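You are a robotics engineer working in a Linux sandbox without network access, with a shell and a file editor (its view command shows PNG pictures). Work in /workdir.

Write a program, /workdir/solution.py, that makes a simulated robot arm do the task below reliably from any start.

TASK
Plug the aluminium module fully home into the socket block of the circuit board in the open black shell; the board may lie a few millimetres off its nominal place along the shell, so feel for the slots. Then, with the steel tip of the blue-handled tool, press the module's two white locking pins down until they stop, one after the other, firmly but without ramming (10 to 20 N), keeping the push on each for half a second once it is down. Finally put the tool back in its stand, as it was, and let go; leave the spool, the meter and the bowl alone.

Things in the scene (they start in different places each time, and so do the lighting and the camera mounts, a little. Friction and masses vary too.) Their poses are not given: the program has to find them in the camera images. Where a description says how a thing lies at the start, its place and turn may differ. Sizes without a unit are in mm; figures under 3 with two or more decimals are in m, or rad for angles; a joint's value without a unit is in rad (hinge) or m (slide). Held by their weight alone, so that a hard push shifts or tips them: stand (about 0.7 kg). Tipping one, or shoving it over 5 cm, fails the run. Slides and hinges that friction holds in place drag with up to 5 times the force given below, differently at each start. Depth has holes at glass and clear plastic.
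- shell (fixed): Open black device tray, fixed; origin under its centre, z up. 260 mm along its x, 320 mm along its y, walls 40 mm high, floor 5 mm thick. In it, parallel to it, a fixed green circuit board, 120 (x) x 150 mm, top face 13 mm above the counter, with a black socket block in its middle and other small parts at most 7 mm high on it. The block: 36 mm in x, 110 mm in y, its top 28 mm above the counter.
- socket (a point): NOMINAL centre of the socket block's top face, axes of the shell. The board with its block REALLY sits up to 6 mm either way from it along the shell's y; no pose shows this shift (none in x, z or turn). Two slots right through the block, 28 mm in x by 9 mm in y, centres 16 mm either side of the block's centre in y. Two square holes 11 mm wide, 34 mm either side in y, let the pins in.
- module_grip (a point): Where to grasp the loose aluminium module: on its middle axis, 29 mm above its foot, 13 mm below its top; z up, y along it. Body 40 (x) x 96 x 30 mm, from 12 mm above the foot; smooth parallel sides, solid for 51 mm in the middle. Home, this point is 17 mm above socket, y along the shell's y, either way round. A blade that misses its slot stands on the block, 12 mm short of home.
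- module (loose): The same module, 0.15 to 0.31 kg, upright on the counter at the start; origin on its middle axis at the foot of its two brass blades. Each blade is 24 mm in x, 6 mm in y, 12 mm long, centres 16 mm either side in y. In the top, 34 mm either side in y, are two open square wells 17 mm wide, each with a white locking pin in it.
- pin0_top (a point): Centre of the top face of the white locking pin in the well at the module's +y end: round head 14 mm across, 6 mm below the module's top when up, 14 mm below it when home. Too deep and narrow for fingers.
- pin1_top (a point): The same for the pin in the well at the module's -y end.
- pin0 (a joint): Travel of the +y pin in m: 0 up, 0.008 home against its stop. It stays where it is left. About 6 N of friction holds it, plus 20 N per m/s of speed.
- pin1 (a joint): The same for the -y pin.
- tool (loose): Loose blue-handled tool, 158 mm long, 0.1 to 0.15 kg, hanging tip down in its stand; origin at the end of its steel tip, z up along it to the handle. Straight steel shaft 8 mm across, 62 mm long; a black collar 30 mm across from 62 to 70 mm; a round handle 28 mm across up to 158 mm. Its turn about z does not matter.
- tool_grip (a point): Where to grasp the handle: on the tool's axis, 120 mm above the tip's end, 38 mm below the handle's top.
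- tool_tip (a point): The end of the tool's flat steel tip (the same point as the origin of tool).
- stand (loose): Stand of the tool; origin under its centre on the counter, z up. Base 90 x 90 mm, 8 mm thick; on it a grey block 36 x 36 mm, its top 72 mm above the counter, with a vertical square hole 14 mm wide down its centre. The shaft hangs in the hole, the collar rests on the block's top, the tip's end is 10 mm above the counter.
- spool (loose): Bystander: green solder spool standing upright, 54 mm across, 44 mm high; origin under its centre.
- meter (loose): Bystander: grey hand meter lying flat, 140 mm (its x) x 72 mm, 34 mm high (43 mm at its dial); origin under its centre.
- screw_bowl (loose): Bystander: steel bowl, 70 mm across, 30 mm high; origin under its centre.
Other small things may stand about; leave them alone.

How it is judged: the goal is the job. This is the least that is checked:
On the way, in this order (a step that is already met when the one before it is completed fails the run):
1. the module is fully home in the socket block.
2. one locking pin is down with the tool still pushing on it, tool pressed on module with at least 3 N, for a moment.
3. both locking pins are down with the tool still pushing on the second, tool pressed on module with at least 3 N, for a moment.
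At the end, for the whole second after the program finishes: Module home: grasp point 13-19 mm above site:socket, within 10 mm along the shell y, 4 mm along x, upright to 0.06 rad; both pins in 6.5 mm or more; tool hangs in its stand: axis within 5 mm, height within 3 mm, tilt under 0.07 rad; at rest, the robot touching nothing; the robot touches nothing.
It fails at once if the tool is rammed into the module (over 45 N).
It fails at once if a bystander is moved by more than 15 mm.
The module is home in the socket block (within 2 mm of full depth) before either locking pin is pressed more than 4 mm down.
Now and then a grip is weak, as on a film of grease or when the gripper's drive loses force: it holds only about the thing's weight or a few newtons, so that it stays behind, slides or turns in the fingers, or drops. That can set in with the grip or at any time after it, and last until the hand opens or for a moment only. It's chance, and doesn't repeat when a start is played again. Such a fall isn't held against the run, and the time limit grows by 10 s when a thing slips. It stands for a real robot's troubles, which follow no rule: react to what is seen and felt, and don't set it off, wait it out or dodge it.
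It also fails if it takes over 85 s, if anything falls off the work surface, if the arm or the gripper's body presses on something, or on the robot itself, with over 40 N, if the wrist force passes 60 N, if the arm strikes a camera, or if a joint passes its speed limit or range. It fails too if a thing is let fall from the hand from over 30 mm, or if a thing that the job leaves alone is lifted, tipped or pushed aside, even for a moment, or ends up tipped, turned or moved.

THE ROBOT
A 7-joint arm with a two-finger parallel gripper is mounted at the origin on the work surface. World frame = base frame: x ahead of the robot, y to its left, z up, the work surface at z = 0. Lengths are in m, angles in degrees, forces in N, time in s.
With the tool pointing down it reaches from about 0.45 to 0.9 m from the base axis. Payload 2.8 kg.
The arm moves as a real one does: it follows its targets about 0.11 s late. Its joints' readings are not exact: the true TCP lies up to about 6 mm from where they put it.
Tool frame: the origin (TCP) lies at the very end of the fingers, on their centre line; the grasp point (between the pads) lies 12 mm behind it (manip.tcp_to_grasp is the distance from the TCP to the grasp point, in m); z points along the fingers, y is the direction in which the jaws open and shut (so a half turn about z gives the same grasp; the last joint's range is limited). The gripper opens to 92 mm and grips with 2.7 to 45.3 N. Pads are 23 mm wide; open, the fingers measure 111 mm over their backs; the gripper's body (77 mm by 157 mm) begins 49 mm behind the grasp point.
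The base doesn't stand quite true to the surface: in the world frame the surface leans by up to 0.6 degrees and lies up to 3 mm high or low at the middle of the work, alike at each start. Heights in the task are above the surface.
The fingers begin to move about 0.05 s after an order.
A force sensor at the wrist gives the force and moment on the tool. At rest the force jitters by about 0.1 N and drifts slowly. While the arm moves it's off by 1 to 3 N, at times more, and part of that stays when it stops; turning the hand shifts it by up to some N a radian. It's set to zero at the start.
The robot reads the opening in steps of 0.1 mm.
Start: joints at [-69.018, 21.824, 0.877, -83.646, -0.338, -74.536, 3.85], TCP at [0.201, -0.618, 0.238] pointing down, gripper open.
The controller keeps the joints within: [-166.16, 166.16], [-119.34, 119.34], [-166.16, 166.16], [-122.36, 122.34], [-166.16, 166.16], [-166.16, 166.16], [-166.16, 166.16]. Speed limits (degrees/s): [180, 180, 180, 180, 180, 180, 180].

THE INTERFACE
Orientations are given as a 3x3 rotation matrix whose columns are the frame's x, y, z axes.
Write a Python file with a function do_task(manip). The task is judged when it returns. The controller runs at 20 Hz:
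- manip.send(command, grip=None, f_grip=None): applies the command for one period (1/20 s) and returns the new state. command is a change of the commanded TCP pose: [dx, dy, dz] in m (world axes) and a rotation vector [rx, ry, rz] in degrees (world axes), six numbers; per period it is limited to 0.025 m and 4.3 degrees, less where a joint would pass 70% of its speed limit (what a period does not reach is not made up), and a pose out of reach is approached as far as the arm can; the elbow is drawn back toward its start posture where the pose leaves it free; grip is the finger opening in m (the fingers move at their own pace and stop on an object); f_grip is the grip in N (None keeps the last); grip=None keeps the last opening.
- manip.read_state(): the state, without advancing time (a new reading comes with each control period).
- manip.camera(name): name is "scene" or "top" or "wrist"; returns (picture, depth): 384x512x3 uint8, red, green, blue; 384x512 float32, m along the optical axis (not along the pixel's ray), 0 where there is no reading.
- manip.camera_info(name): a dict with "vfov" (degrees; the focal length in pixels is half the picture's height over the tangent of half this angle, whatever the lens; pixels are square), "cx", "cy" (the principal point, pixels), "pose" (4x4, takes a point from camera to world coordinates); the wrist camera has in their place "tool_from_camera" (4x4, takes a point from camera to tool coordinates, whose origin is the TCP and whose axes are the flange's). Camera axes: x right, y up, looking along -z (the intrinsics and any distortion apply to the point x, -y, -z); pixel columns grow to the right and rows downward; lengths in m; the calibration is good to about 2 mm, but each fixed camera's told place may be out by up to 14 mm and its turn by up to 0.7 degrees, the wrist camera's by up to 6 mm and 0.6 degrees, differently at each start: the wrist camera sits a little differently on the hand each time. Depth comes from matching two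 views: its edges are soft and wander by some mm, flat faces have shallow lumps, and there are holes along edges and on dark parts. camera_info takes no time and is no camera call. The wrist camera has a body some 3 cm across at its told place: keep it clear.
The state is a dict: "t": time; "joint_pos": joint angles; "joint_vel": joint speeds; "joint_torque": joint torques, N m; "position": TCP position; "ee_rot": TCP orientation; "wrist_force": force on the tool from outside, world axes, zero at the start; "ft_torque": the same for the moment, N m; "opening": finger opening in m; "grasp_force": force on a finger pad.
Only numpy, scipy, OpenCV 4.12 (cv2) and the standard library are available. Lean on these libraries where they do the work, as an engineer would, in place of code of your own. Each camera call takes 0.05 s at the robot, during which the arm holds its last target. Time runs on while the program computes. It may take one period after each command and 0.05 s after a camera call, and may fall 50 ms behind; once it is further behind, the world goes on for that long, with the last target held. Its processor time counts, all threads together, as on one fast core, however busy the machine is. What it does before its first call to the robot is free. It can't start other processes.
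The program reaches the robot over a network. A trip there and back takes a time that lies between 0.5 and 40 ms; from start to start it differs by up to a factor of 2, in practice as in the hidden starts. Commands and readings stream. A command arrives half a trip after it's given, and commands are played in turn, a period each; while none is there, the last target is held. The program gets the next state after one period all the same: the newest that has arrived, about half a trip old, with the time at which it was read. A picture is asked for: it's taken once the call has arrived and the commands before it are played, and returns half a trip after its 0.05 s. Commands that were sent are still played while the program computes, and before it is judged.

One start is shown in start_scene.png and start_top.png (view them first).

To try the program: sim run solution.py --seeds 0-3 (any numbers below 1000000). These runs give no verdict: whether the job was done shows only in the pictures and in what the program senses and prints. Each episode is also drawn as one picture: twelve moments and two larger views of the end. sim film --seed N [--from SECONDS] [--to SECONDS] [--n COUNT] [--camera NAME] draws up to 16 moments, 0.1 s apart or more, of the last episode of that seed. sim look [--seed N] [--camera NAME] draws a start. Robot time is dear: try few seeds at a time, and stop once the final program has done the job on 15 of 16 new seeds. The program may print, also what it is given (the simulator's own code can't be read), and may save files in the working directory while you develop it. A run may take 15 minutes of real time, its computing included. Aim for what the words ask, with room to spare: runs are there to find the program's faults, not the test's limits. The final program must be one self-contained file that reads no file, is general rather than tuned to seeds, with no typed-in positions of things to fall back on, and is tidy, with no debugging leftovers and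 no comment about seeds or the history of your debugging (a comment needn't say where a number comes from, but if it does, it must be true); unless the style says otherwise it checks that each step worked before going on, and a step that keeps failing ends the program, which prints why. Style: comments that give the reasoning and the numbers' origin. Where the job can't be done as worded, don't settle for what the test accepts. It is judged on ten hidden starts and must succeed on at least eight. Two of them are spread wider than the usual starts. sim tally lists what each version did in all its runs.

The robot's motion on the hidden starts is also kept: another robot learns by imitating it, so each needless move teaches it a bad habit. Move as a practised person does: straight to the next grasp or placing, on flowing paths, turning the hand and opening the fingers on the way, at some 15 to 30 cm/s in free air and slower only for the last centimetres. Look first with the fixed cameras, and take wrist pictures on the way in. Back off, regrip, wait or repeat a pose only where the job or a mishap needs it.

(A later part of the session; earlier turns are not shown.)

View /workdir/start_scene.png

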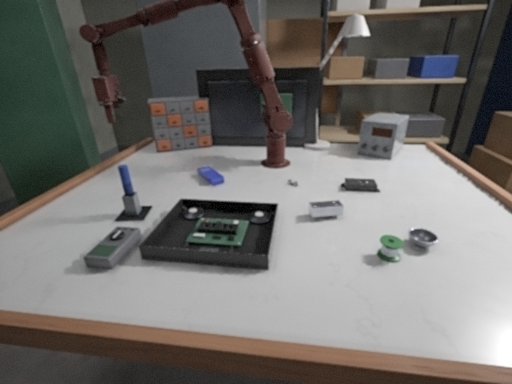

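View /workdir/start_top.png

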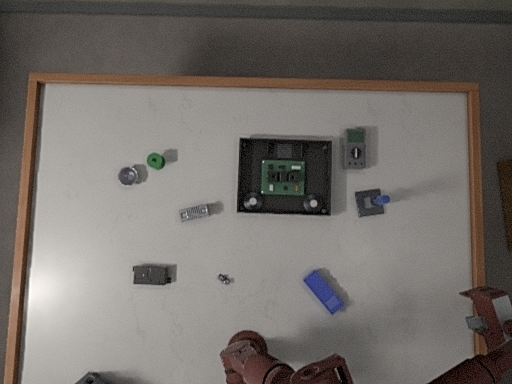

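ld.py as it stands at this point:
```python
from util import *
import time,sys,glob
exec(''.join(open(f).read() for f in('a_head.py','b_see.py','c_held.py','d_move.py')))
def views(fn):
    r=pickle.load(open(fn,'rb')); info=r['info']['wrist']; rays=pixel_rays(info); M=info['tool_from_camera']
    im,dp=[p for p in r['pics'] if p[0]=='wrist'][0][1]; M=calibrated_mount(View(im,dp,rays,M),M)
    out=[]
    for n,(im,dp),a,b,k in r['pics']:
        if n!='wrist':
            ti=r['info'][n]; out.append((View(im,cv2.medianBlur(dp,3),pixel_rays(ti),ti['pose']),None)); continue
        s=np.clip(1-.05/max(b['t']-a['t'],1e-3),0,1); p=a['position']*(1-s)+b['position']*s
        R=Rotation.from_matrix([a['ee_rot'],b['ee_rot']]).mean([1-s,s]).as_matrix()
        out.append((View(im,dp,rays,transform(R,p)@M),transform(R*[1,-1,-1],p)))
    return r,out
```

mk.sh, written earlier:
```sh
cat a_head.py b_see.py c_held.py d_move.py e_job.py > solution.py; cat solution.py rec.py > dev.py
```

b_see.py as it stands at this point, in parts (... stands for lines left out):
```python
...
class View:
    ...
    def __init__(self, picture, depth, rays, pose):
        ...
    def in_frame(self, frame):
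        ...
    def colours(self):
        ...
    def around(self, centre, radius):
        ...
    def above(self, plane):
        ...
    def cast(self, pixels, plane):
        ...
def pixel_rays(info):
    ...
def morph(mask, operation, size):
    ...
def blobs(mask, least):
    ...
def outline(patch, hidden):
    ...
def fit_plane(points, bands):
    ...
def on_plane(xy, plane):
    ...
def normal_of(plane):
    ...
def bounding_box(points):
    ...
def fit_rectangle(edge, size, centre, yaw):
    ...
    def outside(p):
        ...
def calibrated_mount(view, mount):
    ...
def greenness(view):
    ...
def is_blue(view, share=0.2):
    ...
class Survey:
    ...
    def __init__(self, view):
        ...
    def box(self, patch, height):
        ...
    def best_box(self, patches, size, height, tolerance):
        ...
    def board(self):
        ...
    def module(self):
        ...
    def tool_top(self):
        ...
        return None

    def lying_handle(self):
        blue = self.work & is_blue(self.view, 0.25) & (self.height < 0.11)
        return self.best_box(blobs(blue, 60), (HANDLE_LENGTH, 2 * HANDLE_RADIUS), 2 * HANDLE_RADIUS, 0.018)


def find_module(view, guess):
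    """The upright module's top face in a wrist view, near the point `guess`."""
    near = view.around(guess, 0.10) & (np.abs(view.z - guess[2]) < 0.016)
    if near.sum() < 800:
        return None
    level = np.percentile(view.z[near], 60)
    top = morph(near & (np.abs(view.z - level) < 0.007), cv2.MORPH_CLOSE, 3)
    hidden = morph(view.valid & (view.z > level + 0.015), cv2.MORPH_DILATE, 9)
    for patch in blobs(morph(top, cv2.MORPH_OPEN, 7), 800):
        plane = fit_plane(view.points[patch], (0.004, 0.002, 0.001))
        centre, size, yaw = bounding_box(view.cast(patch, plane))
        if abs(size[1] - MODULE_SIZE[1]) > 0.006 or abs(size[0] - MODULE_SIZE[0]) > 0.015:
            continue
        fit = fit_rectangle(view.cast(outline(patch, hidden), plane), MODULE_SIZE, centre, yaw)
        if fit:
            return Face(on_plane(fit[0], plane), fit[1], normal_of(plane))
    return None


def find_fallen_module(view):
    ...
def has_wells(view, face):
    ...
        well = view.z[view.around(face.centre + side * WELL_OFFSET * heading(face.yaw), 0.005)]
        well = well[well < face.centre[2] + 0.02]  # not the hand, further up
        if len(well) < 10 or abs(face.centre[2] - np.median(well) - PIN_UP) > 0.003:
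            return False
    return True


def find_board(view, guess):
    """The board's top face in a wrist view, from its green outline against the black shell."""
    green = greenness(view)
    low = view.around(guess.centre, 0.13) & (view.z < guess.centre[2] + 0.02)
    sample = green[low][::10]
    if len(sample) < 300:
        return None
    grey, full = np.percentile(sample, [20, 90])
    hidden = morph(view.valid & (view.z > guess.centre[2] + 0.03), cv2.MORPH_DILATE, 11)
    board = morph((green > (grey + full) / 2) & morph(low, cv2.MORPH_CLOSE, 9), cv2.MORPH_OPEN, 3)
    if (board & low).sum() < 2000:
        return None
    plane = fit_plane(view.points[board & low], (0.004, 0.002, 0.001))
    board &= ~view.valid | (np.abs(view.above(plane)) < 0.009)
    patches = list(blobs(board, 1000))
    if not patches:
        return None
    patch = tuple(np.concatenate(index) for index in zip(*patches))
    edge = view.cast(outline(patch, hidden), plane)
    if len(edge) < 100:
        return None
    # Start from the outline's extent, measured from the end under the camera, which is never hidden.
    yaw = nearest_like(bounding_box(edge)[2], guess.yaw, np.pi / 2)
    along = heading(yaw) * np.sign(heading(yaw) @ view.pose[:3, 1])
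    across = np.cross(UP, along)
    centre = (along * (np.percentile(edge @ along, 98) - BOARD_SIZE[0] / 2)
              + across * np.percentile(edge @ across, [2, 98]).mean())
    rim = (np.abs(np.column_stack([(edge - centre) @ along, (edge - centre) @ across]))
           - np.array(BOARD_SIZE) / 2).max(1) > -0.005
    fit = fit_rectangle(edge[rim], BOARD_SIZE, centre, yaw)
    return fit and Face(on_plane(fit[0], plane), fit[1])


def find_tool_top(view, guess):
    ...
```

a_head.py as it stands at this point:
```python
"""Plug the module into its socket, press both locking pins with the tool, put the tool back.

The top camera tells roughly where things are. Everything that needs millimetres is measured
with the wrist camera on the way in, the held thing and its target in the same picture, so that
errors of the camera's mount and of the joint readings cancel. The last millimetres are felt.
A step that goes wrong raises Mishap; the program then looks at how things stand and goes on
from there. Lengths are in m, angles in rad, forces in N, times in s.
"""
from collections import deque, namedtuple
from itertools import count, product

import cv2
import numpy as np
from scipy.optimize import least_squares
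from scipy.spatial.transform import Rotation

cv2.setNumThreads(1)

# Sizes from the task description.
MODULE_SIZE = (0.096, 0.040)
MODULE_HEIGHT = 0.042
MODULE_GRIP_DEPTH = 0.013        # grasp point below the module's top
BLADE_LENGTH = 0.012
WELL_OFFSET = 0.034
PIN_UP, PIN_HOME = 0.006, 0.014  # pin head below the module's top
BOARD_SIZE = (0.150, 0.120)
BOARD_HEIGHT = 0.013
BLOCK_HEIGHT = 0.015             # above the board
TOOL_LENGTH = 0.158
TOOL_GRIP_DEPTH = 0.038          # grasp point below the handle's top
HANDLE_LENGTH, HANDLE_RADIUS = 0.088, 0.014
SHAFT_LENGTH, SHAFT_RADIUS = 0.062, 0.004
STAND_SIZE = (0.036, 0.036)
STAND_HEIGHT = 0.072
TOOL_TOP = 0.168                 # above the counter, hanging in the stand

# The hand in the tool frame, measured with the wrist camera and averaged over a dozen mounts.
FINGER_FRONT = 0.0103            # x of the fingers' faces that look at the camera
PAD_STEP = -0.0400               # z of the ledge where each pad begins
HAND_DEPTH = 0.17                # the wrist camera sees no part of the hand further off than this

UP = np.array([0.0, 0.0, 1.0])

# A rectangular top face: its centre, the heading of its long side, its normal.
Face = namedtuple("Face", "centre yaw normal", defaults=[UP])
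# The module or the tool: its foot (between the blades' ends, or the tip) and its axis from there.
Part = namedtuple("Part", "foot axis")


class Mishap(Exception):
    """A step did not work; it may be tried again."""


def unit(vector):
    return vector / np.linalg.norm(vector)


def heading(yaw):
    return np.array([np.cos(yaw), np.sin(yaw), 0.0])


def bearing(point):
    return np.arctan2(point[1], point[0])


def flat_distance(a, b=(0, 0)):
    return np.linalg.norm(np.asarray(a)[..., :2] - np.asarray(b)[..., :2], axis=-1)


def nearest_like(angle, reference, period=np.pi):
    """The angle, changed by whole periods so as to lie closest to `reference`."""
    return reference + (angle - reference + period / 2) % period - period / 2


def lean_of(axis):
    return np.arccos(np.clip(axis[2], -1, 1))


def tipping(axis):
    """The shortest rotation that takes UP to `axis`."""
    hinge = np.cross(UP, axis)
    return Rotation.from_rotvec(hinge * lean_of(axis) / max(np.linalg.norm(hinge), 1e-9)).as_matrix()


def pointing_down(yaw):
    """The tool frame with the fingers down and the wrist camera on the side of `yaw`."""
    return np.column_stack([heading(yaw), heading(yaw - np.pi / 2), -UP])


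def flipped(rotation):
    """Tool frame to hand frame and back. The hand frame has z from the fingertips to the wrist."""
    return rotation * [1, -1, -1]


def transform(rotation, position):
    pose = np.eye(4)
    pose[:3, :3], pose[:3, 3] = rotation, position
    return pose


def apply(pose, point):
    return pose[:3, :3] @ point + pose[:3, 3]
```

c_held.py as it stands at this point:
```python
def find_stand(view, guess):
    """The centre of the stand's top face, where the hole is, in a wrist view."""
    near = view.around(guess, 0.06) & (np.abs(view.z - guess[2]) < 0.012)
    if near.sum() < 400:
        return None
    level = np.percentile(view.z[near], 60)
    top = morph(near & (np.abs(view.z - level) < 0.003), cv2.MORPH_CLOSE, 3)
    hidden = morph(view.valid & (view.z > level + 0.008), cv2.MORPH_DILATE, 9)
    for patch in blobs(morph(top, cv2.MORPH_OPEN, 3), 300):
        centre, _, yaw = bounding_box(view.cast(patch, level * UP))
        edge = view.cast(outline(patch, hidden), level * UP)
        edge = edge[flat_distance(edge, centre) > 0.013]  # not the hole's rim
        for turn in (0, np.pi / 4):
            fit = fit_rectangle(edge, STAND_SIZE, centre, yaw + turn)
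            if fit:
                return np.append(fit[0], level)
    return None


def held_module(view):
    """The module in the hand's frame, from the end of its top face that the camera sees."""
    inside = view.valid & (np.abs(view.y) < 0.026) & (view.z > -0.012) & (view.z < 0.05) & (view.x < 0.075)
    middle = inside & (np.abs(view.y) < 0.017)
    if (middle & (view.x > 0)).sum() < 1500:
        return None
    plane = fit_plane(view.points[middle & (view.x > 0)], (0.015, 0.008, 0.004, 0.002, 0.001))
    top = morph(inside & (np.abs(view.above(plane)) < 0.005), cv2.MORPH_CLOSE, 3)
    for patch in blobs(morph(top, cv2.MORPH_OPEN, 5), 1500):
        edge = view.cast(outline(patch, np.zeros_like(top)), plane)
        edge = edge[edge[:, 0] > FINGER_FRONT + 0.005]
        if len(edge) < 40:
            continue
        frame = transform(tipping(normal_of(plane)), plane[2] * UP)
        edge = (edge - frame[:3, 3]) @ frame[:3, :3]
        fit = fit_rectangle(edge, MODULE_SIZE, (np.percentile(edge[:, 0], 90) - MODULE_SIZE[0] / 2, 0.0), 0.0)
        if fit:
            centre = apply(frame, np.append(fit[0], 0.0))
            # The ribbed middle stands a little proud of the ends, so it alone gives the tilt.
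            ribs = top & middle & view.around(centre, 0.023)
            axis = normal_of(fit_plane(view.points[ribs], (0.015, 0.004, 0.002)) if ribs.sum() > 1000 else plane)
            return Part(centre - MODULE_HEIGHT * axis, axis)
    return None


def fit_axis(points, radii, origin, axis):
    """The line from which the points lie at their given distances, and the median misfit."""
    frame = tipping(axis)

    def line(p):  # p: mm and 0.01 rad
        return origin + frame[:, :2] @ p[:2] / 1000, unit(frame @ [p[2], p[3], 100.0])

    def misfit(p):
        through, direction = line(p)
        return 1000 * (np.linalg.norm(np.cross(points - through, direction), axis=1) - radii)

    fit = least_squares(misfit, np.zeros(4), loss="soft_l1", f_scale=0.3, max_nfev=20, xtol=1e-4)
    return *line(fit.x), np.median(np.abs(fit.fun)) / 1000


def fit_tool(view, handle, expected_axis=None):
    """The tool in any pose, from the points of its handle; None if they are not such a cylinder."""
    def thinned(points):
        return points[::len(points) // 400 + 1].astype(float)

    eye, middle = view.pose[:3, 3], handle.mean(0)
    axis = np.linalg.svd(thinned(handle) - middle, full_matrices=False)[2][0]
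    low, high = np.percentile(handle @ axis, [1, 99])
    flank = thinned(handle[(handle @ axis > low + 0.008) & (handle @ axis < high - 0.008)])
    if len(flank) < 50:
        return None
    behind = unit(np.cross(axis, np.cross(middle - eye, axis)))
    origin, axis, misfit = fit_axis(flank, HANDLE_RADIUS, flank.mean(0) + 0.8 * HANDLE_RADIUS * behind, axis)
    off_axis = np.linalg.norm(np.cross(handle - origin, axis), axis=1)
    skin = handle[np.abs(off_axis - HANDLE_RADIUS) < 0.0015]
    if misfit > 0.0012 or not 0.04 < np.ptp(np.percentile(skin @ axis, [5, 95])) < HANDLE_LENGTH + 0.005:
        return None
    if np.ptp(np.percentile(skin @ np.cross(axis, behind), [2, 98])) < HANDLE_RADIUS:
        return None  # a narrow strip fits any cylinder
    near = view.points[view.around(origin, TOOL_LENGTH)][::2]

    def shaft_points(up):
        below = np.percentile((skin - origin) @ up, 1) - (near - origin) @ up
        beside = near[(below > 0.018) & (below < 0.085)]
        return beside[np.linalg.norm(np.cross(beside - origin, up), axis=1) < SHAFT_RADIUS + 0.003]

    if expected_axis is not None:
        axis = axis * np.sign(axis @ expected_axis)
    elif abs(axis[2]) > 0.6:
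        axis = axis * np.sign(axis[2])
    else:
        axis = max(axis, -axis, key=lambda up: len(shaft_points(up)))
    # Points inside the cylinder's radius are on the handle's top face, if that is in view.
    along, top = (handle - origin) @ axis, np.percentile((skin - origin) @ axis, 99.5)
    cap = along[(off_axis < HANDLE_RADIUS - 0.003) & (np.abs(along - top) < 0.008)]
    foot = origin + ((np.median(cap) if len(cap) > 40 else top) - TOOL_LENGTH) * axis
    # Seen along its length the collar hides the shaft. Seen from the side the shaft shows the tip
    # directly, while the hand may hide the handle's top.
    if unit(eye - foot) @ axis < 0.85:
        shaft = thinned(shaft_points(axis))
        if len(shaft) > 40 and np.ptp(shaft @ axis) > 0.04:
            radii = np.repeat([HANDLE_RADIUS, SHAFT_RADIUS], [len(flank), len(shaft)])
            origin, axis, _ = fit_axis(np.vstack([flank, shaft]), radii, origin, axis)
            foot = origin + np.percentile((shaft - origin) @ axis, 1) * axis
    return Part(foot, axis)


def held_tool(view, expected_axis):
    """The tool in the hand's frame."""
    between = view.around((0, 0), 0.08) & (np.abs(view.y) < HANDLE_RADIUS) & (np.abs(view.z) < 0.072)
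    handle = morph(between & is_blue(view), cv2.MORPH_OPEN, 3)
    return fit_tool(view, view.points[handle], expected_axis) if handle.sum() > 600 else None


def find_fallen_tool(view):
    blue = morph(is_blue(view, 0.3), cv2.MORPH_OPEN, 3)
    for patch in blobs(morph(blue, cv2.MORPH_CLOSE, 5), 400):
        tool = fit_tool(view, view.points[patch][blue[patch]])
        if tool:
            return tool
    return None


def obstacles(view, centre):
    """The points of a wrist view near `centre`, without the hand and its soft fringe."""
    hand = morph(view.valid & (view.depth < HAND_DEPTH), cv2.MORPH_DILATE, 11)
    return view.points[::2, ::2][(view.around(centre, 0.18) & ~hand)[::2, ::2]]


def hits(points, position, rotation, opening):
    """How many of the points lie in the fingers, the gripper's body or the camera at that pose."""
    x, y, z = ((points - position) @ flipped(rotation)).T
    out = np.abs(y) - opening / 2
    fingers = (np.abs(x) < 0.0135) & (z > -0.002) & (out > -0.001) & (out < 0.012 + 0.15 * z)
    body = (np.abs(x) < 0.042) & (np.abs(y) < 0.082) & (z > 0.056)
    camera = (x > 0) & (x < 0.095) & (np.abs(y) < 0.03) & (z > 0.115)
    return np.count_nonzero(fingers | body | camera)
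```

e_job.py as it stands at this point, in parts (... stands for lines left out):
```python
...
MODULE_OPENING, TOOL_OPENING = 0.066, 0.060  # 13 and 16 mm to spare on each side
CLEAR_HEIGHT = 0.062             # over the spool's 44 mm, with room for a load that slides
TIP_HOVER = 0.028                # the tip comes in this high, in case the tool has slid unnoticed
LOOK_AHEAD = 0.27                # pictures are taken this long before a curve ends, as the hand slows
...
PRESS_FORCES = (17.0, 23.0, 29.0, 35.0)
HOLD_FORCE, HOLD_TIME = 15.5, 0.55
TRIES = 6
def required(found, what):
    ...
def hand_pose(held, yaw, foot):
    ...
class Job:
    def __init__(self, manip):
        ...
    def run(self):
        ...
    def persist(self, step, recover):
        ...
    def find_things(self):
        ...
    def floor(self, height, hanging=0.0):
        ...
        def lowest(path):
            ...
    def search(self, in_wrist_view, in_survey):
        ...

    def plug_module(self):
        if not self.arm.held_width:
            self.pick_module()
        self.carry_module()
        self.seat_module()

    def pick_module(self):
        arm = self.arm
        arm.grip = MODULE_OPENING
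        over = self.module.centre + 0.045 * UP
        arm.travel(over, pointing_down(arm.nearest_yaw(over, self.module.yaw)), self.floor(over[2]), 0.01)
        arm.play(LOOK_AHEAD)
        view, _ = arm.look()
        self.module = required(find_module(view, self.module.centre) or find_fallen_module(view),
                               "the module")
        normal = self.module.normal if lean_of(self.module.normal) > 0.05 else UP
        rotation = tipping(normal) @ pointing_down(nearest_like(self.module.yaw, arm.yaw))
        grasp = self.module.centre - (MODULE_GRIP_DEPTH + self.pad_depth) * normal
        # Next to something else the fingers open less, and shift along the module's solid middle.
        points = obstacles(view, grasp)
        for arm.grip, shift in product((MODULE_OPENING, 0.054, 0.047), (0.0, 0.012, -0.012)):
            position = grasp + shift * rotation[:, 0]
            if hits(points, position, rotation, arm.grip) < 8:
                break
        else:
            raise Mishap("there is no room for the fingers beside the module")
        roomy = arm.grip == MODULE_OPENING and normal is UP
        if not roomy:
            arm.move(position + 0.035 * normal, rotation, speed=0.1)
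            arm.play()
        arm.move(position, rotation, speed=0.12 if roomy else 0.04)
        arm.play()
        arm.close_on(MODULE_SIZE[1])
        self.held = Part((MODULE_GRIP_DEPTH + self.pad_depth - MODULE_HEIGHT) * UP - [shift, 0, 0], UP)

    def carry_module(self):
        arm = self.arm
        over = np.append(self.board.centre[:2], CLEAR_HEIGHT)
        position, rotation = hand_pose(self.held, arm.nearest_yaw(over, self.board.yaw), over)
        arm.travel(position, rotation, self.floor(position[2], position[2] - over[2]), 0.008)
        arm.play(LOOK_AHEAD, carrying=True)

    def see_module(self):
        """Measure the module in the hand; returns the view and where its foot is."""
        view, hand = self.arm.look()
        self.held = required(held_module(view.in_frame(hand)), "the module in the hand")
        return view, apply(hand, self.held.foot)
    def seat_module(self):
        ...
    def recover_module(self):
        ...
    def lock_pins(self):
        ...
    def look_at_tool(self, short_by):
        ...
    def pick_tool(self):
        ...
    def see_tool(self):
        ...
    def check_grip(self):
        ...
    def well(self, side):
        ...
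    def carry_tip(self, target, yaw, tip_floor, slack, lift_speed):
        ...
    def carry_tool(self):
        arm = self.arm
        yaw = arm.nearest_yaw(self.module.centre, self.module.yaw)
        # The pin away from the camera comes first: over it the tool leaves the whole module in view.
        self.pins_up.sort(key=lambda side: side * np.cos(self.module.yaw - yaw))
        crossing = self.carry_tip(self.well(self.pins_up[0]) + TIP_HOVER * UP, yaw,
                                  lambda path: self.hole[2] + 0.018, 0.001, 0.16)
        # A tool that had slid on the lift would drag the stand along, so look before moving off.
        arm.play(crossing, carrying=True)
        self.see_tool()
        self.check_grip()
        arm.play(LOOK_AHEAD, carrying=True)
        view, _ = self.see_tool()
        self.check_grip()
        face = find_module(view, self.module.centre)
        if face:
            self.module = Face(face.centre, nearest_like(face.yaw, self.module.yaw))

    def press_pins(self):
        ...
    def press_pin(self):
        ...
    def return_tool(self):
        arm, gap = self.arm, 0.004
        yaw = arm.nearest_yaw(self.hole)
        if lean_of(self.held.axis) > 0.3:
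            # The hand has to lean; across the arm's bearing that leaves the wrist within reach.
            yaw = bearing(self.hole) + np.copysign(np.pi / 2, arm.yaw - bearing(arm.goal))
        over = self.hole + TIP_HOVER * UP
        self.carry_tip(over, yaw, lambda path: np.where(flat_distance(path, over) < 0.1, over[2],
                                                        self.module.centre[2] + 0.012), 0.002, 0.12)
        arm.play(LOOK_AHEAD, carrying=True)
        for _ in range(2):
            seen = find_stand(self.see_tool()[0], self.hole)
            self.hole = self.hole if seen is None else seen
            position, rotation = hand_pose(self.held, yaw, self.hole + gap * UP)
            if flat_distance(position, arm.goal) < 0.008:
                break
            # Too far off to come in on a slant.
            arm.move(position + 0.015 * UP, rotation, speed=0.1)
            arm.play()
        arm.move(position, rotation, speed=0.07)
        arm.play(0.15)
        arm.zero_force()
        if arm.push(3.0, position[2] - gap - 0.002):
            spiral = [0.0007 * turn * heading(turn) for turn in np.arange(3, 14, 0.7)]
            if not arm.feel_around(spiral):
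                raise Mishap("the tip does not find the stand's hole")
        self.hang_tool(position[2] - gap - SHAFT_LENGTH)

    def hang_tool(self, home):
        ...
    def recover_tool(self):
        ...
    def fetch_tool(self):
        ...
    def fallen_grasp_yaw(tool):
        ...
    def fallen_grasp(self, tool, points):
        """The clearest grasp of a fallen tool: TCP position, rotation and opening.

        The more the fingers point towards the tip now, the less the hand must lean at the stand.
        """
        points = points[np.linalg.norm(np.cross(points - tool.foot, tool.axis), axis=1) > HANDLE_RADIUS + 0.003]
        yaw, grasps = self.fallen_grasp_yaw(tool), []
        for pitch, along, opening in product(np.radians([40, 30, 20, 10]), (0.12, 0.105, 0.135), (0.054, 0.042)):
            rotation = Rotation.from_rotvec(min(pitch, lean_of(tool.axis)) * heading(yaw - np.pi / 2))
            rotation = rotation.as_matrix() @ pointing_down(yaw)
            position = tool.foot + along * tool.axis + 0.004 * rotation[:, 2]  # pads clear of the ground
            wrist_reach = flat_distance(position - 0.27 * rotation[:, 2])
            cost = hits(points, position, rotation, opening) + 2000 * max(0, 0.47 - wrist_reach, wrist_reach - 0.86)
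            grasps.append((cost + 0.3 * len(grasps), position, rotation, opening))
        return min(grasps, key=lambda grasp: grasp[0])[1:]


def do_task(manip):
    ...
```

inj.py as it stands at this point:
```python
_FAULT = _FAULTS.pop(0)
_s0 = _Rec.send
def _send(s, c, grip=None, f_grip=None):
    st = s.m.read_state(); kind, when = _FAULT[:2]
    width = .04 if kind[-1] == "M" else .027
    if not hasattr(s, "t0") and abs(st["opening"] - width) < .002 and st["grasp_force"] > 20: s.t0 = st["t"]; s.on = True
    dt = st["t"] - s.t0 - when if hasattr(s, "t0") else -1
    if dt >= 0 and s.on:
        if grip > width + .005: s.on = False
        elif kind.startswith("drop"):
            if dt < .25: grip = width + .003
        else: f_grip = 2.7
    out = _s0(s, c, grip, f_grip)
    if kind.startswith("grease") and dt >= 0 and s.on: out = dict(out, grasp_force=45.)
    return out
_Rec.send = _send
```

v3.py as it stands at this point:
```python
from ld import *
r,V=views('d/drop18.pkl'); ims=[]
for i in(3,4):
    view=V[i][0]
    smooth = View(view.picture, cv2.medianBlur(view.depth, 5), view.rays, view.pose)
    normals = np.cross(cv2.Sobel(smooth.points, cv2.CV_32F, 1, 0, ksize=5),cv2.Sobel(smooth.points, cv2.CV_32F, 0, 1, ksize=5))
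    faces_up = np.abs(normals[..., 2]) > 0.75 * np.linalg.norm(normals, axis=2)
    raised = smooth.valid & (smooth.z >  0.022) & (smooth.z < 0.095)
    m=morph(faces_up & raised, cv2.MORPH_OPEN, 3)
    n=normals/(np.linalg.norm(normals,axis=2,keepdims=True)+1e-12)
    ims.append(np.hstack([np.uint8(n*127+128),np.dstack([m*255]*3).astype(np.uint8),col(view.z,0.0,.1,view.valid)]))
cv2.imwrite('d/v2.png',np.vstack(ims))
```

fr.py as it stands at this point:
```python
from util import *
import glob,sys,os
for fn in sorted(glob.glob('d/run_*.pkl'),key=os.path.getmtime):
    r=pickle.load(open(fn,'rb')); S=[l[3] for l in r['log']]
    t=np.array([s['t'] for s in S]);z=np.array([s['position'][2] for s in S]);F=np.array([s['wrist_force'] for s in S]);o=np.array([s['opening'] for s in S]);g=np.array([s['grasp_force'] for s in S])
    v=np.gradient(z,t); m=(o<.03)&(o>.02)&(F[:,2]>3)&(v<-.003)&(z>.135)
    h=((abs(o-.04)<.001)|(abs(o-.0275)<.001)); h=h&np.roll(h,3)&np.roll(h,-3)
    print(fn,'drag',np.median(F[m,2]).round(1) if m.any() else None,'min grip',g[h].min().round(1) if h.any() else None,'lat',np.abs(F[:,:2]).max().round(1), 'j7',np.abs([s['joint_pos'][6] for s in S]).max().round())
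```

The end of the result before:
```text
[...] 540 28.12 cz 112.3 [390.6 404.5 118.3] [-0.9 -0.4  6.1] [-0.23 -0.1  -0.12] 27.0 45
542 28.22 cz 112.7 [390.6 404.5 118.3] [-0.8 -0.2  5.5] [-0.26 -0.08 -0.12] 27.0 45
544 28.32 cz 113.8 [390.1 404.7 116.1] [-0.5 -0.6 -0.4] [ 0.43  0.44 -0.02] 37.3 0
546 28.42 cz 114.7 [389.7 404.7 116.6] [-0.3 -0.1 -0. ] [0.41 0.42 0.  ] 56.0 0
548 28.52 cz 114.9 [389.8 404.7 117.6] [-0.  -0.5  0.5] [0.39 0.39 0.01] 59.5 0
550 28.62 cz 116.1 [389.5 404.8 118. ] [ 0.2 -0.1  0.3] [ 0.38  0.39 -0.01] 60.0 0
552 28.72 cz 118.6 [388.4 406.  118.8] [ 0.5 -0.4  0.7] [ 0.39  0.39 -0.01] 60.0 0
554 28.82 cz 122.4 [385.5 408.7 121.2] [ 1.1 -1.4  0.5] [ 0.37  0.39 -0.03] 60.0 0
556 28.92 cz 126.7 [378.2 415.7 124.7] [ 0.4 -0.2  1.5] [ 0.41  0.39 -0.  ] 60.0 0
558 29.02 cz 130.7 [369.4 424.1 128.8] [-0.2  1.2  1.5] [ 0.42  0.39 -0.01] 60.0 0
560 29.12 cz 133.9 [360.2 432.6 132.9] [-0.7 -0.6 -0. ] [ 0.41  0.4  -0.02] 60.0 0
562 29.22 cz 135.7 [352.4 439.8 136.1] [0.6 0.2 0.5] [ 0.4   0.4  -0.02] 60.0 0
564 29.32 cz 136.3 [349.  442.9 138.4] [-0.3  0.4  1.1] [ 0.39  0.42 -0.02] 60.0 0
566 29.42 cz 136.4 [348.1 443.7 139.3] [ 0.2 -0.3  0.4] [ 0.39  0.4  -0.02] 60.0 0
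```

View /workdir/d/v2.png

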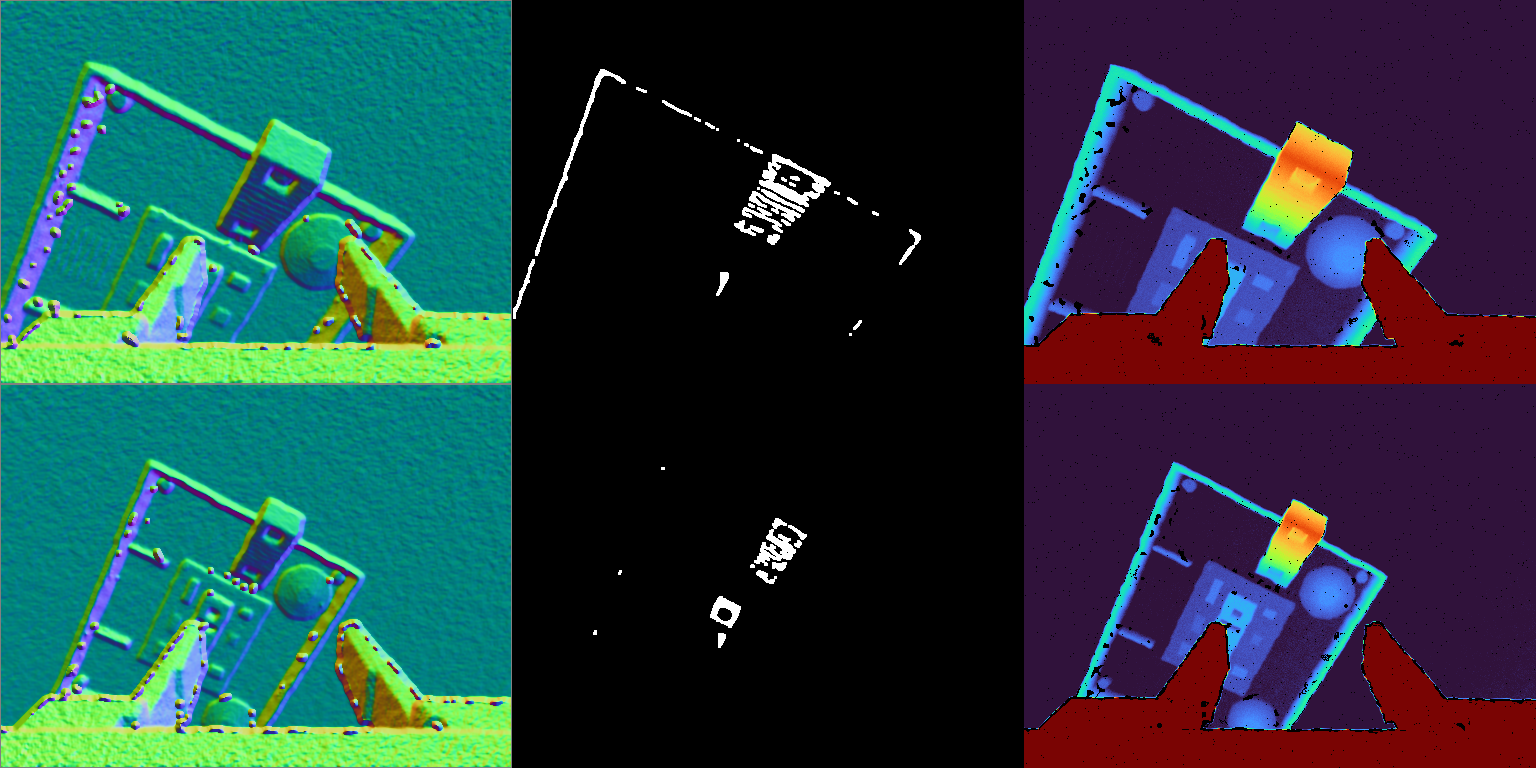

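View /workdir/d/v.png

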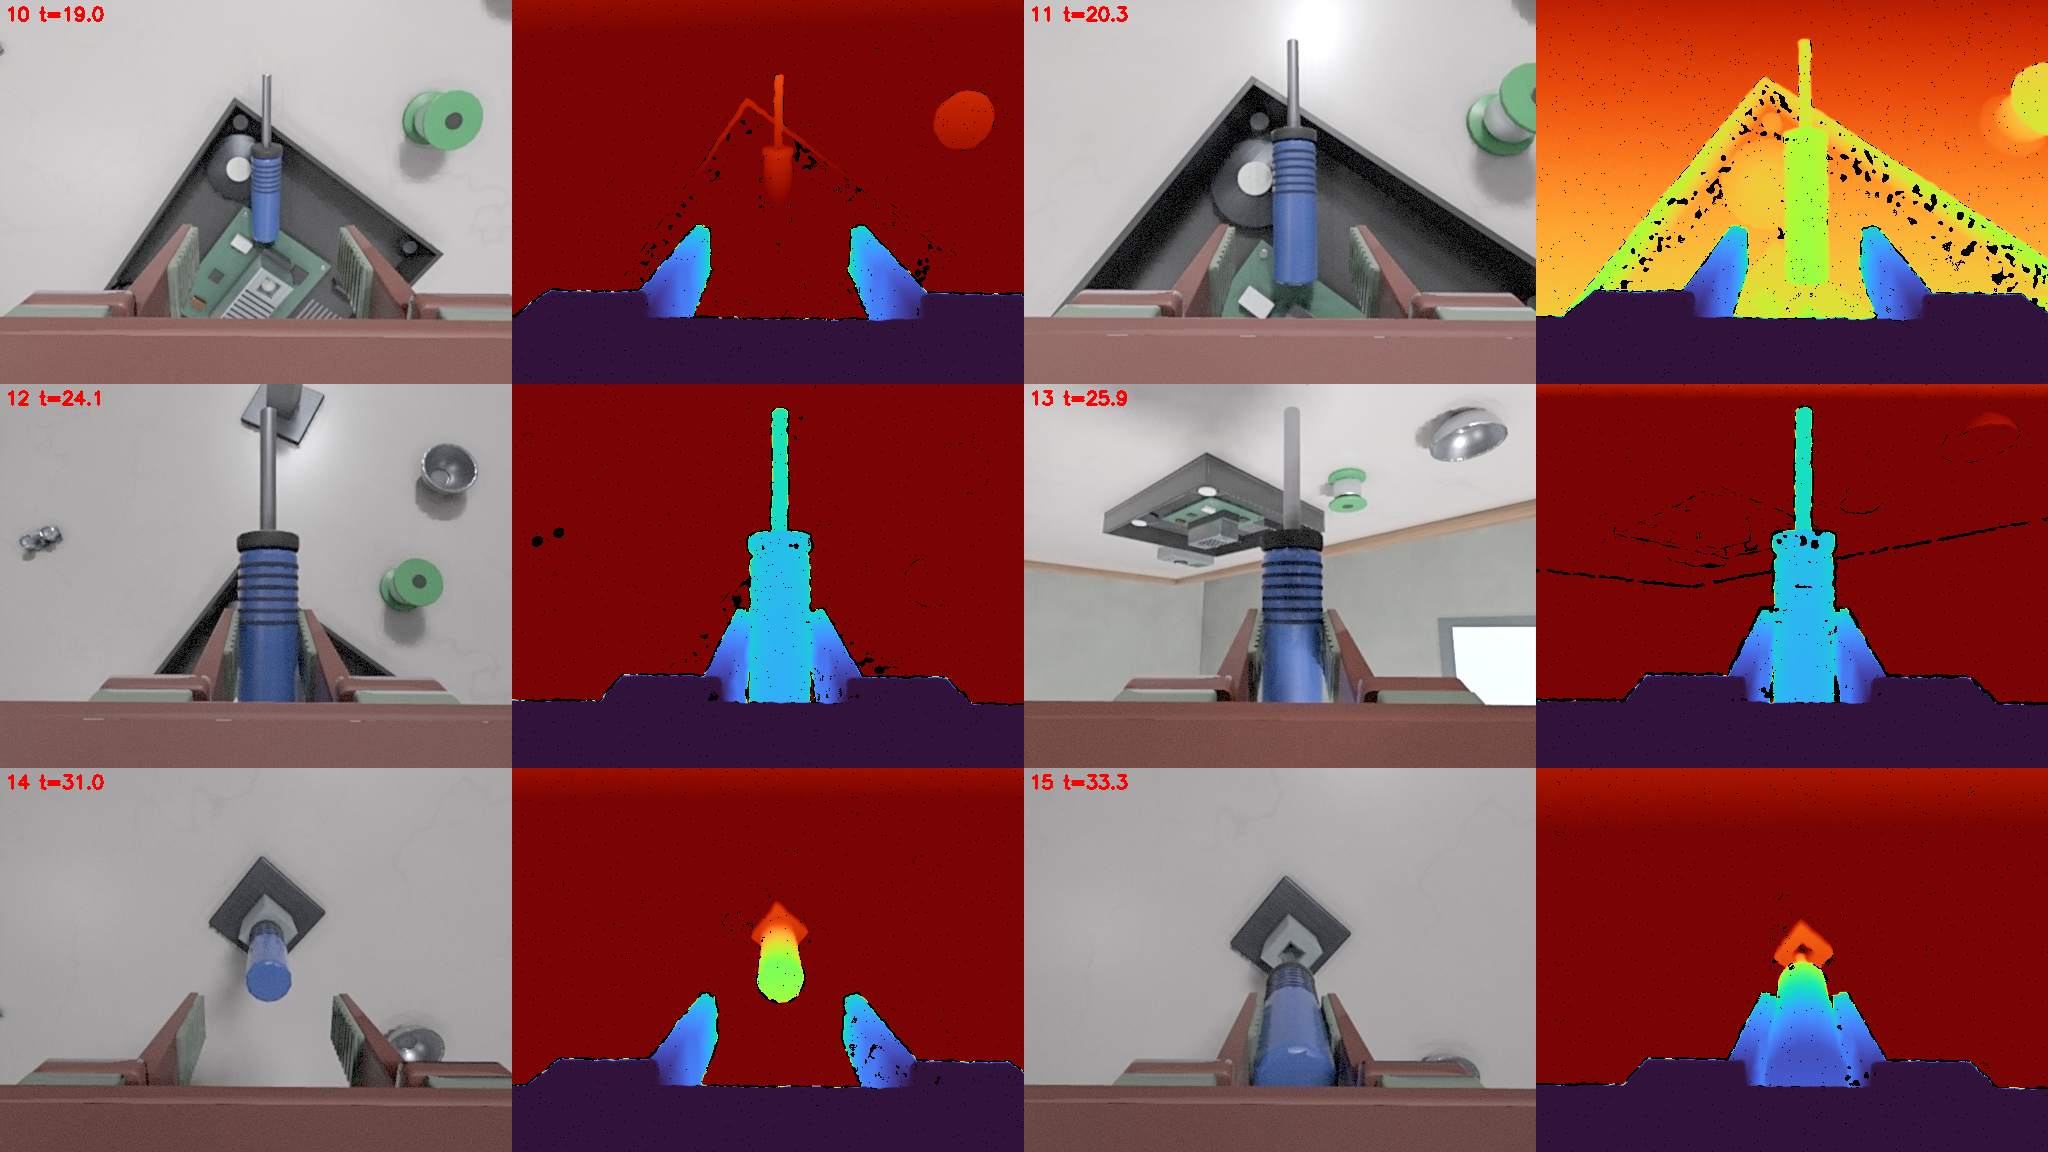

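```bash
cd /workdir; python3 - <<'E'
s=open('b_see.py').read()
a=s.index('def find_module(view'); b=s.index('def find_board')
s=s[:a]+'''def frame_of(face):
    return transform(tipping(face.normal) @ flipped(pointing_down(face.yaw)), face.centre)


def find_module(view, guess):
    """The module's top face in a wrist view, in about the plane and place of the Face `guess`."""
    frame = frame_of(guess)
    view = view.in_frame(frame)
    near = view.around((0, 0), 0.10) & (np.abs(view.z) < 0.016)
    if near.sum() < 500:
        return None
    level = np.percentile(view.z[near & view.around((0, 0), 0.04)].tolist() or [0.0], 60)
    top = morph(near & (np.abs(view.z - level) < 0.005), cv2.MORPH_CLOSE, 3)
    hidden = morph(view.valid & (view.z > level + 0.015), cv2.MORPH_DILATE, 9)
    for patch in blobs(morph(top, cv2.MORPH_OPEN, 5), 500):
        plane = fit_plane(view.points[patch], (0.004, 0.002, 0.001))
        centre, size, yaw = bounding_box(view.cast(patch, plane))
        if abs(size[0] - MODULE_SIZE[0]) > 0.015 or abs(size[1] - MODULE_SIZE[1]) > 0.007:
            continue
        fit = fit_rectangle(view.cast(outline(patch, hidden), plane), MODULE_SIZE, centre, yaw)
        if fit:
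            normal, along = frame[:3, :3] @ normal_of(plane), frame[:3, :3] @ heading(fit[1])
            yaw = nearest_like(bearing(along @ tipping(normal)), guess.yaw)
            return Face(apply(frame, on_plane(fit[0], plane)), yaw, normal)
    return None


def find_fallen_module(view):
    """The module anywhere in a wrist view, top up but perhaps leaning, as it may lie after a fall.

    Tries the flat faces of whatever is raised and not thin, the brightest first.
    """
    raised = (view.depth > HAND_DEPTH) & (view.z > 0.022) & (view.z < 0.11)
    points = view.points[raised].astype(float)
    untried = morph(morph(raised, cv2.MORPH_CLOSE, 5), cv2.MORPH_ERODE, 13)[raised]
    brightness = cv2.blur(view.picture.min(axis=2), (9, 9))[raised]
    for _ in range(15):
        if not untried.any():
            break
        distance = np.linalg.norm(points - points[untried][np.argmax(brightness[untried])], axis=1)
        on_face = distance < 0.012
        untried &= ~on_face
        for radius, band in ((0.025, 0.002), (0.05, 0.0015), (0.09, 0.0015)):
            if on_face.sum() < 20:
                break
            centre = points[on_face].mean(0)
            normal = np.linalg.eigh(np.cov(points[on_face].T))[1][:, 0]
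            on_face = (distance < radius) & (np.abs((points - centre) @ normal) < band)
        untried &= ~on_face
        if on_face.sum() > 500 and abs(normal[2]) > 0.55:
            face = find_module(view, Face(np.median(points[on_face], axis=0), 0.0, normal * np.sign(normal[2])))
            if face and has_wells(view.in_frame(frame_of(face))):
                return face
    return None


def has_wells(view):
    """Tells the module's top from its other faces, in the frame of the face."""
    for side in (-1, 1):
        well = view.z[view.around((side * WELL_OFFSET, 0), 0.006) & (np.abs(view.z) < 0.02)]
        if len(well) > 10 and abs(np.median(well) + PIN_UP) < 0.003:
            return True
    return False


'''+s[b:]
open('b_see.py','w').write(s)
s=open('a_head.py').read()
s=s.replace("# A rectangular top face: its centre, the heading of its long side, its normal.","# A rectangular top face: its centre, the heading of its long side were it level, and its normal.")
open('a_head.py','w').write(s)
s=open('c_held.py').read()
s=s.replace('''            foot = origin + np.percentile((shaft - origin) @ axis, 1) * axis
''','''            # The tip may be outside the picture, but lies no nearer the handle than a shaft's length.
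            least = np.percentile((skin - origin) @ axis, 1) - SHAFT_LENGTH - 0.004
            foot = origin + min(np.percentile((shaft - origin) @ axis, 1), least) * axis
''')
open('c_held.py','w').write(s)
s=open('e_job.py').read()
a=s.index('    def pick_module'); b=s.index('    def carry_module')
s=s[:a]+'''    def pick_module(self):
        arm = self.arm
        arm.grip = MODULE_OPENING
        normal = self.module.normal if lean_of(self.module.normal) > 0.05 else UP
        over = self.module.centre + 0.045 * normal
        yaw = arm.nearest_yaw(over, self.module.yaw)
        arm.travel(over, tipping(normal) @ pointing_down(yaw), self.floor(self.module.centre[2] + 0.045), 0.01)
        arm.play(LOOK_AHEAD)
        view, _ = arm.look()
        self.module = required(find_module(view, self.module) or find_fallen_module(view), "the module")
        leans = lean_of(self.module.normal) > 0.05
        normal = self.module.normal if leans else UP
        rotation = tipping(normal) @ pointing_down(nearest_like(self.module.yaw, yaw))
        grasp = self.module.centre - (MODULE_GRIP_DEPTH + self.pad_depth) * normal
        position, arm.grip, raised = self.clear_grasp(obstacles(view, grasp), grasp, rotation)
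        cramped = leans or arm.grip < MODULE_OPENING or raised
        if cramped:
            arm.move(position + 0.035 * normal, rotation, speed=0.1)
            arm.play()
        arm.move(position, rotation, speed=0.04 if cramped else 0.12)
        arm.play()
        arm.close_on(MODULE_SIZE[1])
        self.held = Part((self.module.centre - MODULE_HEIGHT * normal - position) @ flipped(rotation), UP)
        if leans:
            arm.rise_to(CLEAR_HEIGHT + MODULE_SIZE[0] / 2)

    @staticmethod
    def clear_grasp(points, grasp, rotation):
        """Beside other things the fingers open less, shift along the solid middle or grip higher."""
        for raised, opening, shift in product((0.0, 0.008), (MODULE_OPENING, 0.054, 0.047), (0.0, 0.012, -0.012)):
            position = grasp + rotation @ [shift, 0.0, -raised]
            if hits(points, position, rotation, opening) < 12:
                return position, opening, raised
        raise Mishap("there is no room for the fingers beside the module")

'''+s[b:]
s=s.replace('''        face = find_module(view, self.module.centre)
        if face:
            self.module = Face(face.centre, nearest_like(face.yaw, self.module.yaw))
''','''        self.module = find_module(view, self.module) or self.module
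''')
s=s.replace('''        for _ in range(2):
            seen = find_stand(self.see_tool()[0], self.hole)
            self.hole = self.hole if seen is None else seen
            position, rotation = hand_pose(self.held, yaw, self.hole + gap * UP)
            if flat_distance(position, arm.goal) < 0.008:
                break
            # Too far off to come in on a slant.
            arm.move(position + 0.015 * UP, rotation, speed=0.1)
            arm.play()
''','''        for last_look in (False, True):
            seen = find_stand(self.see_tool()[0], self.hole)
            self.hole = self.hole if seen is None else seen
            position, rotation = hand_pose(self.held, yaw, self.hole + gap * UP)
            if last_look or seen is not None and flat_distance(position, arm.goal) < 0.01:
                break
            # Too far off to come in on a slant, or too high for a leaning hand to see the stand.
            arm.move(position + 0.008 * UP, rotation, speed=0.07)
            arm.play()
''')
s=s.replace('(0.12, 0.105, 0.135)','(0.10, 0.115, 0.13)')
open('e_job.py','w').write(s)
s=open('inj.py').read()
s=s.replace("if dt < .25: grip = width + .003","if .2 < dt < .45: grip = width + .003")
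s=s.replace("    return out\n","    if kind.startswith('drop') and 0 <= dt < .3 and s.on: out = dict(out, grasp_force=min(8., out['grasp_force']))\n    s.last = out\n    return out\n")
open('inj.py','w').write(s)
E
sh mk.sh; cat > v3.py <<'E'
from ld import *
r,V=views('d/drop18.pkl')
for i in(3,4,6): t=time.process_time(); print(i,find_fallen_module(V[i][0]),time.process_time()-t)
for fn in sorted(glob.glob('d/run_*.pkl')):
    r,V=views(fn); v,h=V[2]; s=Survey([v for v,h in V if h is None][0]); t=time.process_time(); g=find_module(v,s.module()); t=time.process_time()-t; f=find_fallen_module(v)
    print(fn,g.centre,f and f.centre-g.centre,round(t,3))
E
python3 v3.py
```

```text
3 Face(centre=array([ 0.5743, -0.0709,  0.0581]), yaw=np.float64(1.3839399071913805), normal=array([0.1313, 0.5784, 0.8051])) 0.031194895999999916
4 Face(centre=array([ 0.573 , -0.0712,  0.0579]), yaw=np.float64(1.4291618637744024), normal=array([0.0842, 0.5861, 0.8059])) 0.027026688999999937
6 Face(centre=array([ 0.5748, -0.0647,  0.053 ]), yaw=np.float64(1.4005073705380244), normal=array([0.1158, 0.6075, 0.7858])) 0.05803529500000004
d/run_398289.pkl [0.4543 0.193  0.0393] [ 0.0001 -0.     -0.    ] 0.015
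d/run_406200.pkl [0.5516 0.3131 0.0397] [ 0.0001  0.     -0.    ] 0.014
d/run_407785.pkl [ 0.4566 -0.4159  0.0357] [-0.0003 -0.0004 -0.    ] 0.014
d/run_409448.pkl [0.5997 0.3095 0.0394] [ 0.0002  0.     -0.    ] 0.013
d/run_411446.pkl [ 0.3526 -0.3714  0.0372] [-0.0018  0.0001 -0.    ] 0.013
d/run_423997.pkl [0.4009 0.23   0.0397] [ 0.0001 -0.0002  0.    ] 0.014
d/run_424528.pkl [0.5141 0.2385 0.0398] [ 0. -0.  0.] 0.016
d/run_427831.pkl [ 0.351  -0.3907  0.0376] [ 0.0002  0.0001 -0.    ] 0.016
d/run_428593.pkl [ 0.5092 -0.2063  0.0374] [ 0.0027 -0.002  -0.    ] 0.014
d/run_428729.pkl [ 0.5315 -0.4371  0.036 ] [0.0002 0.0001 0.    ] 0.014
d/run_430356.pkl [0.4466 0.3122 0.0408] [-0. -0. -0.] 0.013
d/run_430911.pkl [ 0.4334 -0.1982  0.0381] [ 0.      0.0001 -0.    ] 0.014
d/run_437552.pkl [ 0.4964 -0.3569  0.0369] [ 0.0034  0.0008 -0.    ] 0.012
d/run_441062.pkl [ 0.4337 -0.2308  0.0374] [-0.0027  0.0001  0.    ] 0.014
d/run_443146.pkl [ 0.4011 -0.2393  0.0387] [-0.0004 -0.0002 -0.    ] 0.013
d/run_444359.pkl [ 0.4419 -0.2654  0.0373] [-0. -0. -0.] 0.013
d/run_444377.pkl [ 0.371  -0.3883  0.0367] [0.0002 0.     0.    ] 0.011
d/run_445485.pkl [0.4963 0.273  0.0402] [-0.      0.0001 -0.    ] 0.014
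d/run_447767.pkl [0.4616 0.3748 0.0408] [ 0.      0.0009 -0.0001] 0.016
d/run_448890.pkl [ 0.4745 -0.3742  0.0354] [-0.      0.0001  0.    ] 0.014
```

```bash
cd /workdir; cat > v3.py <<'E'
from ld import *
import ld
fr=fit_rectangle; ims=[]
def spy(edge,size,c,yaw):
    f=fr(edge,size,c,yaw); print(c,yaw,f)
    can=np.zeros((500,500,3),np.uint8)
    for e in edge: cv2.circle(can,tuple(((e[:2]-c)*4000+250).astype(int).tolist()),1,(255,255,255))
    if f: cv2.polylines(can,[cv2.boxPoints((tuple((f[0]-c)*4000+250),(384,160),np.degrees(f[1]))).astype(np.int32)],True,(0,0,255))
    ims.append(can); return f
ld.fit_rectangle=spy
for k in(437552,441062):
    r,V=views(f'd/run_{k}.pkl'); v,h=V[2]; s=Survey([v for v,h in V if h is None][0]); g=find_module(v,s.module()); f=find_fallen_module(v)
cv2.imwrite('d/v.png',np.hstack(ims))
E
python3 v3.py
```

View /workdir/d/v.png

```text
[ 0.008  -0.0101] 3.10449601802748 (array([ 0.0077, -0.0104]), np.float64(3.1000758351747244))
[-0.0038  0.0121] 2.940761412099991 (array([-0.0006,  0.0114]), np.float64(2.931519209156722))
[0.0037 0.0061] 3.085510342616305 (array([0.0034, 0.006 ]), np.float64(3.085798774806327))
[0.0095 0.0134] 0.3482059822619066 (array([0.0074, 0.0124]), np.float64(0.3014716282669862))
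```

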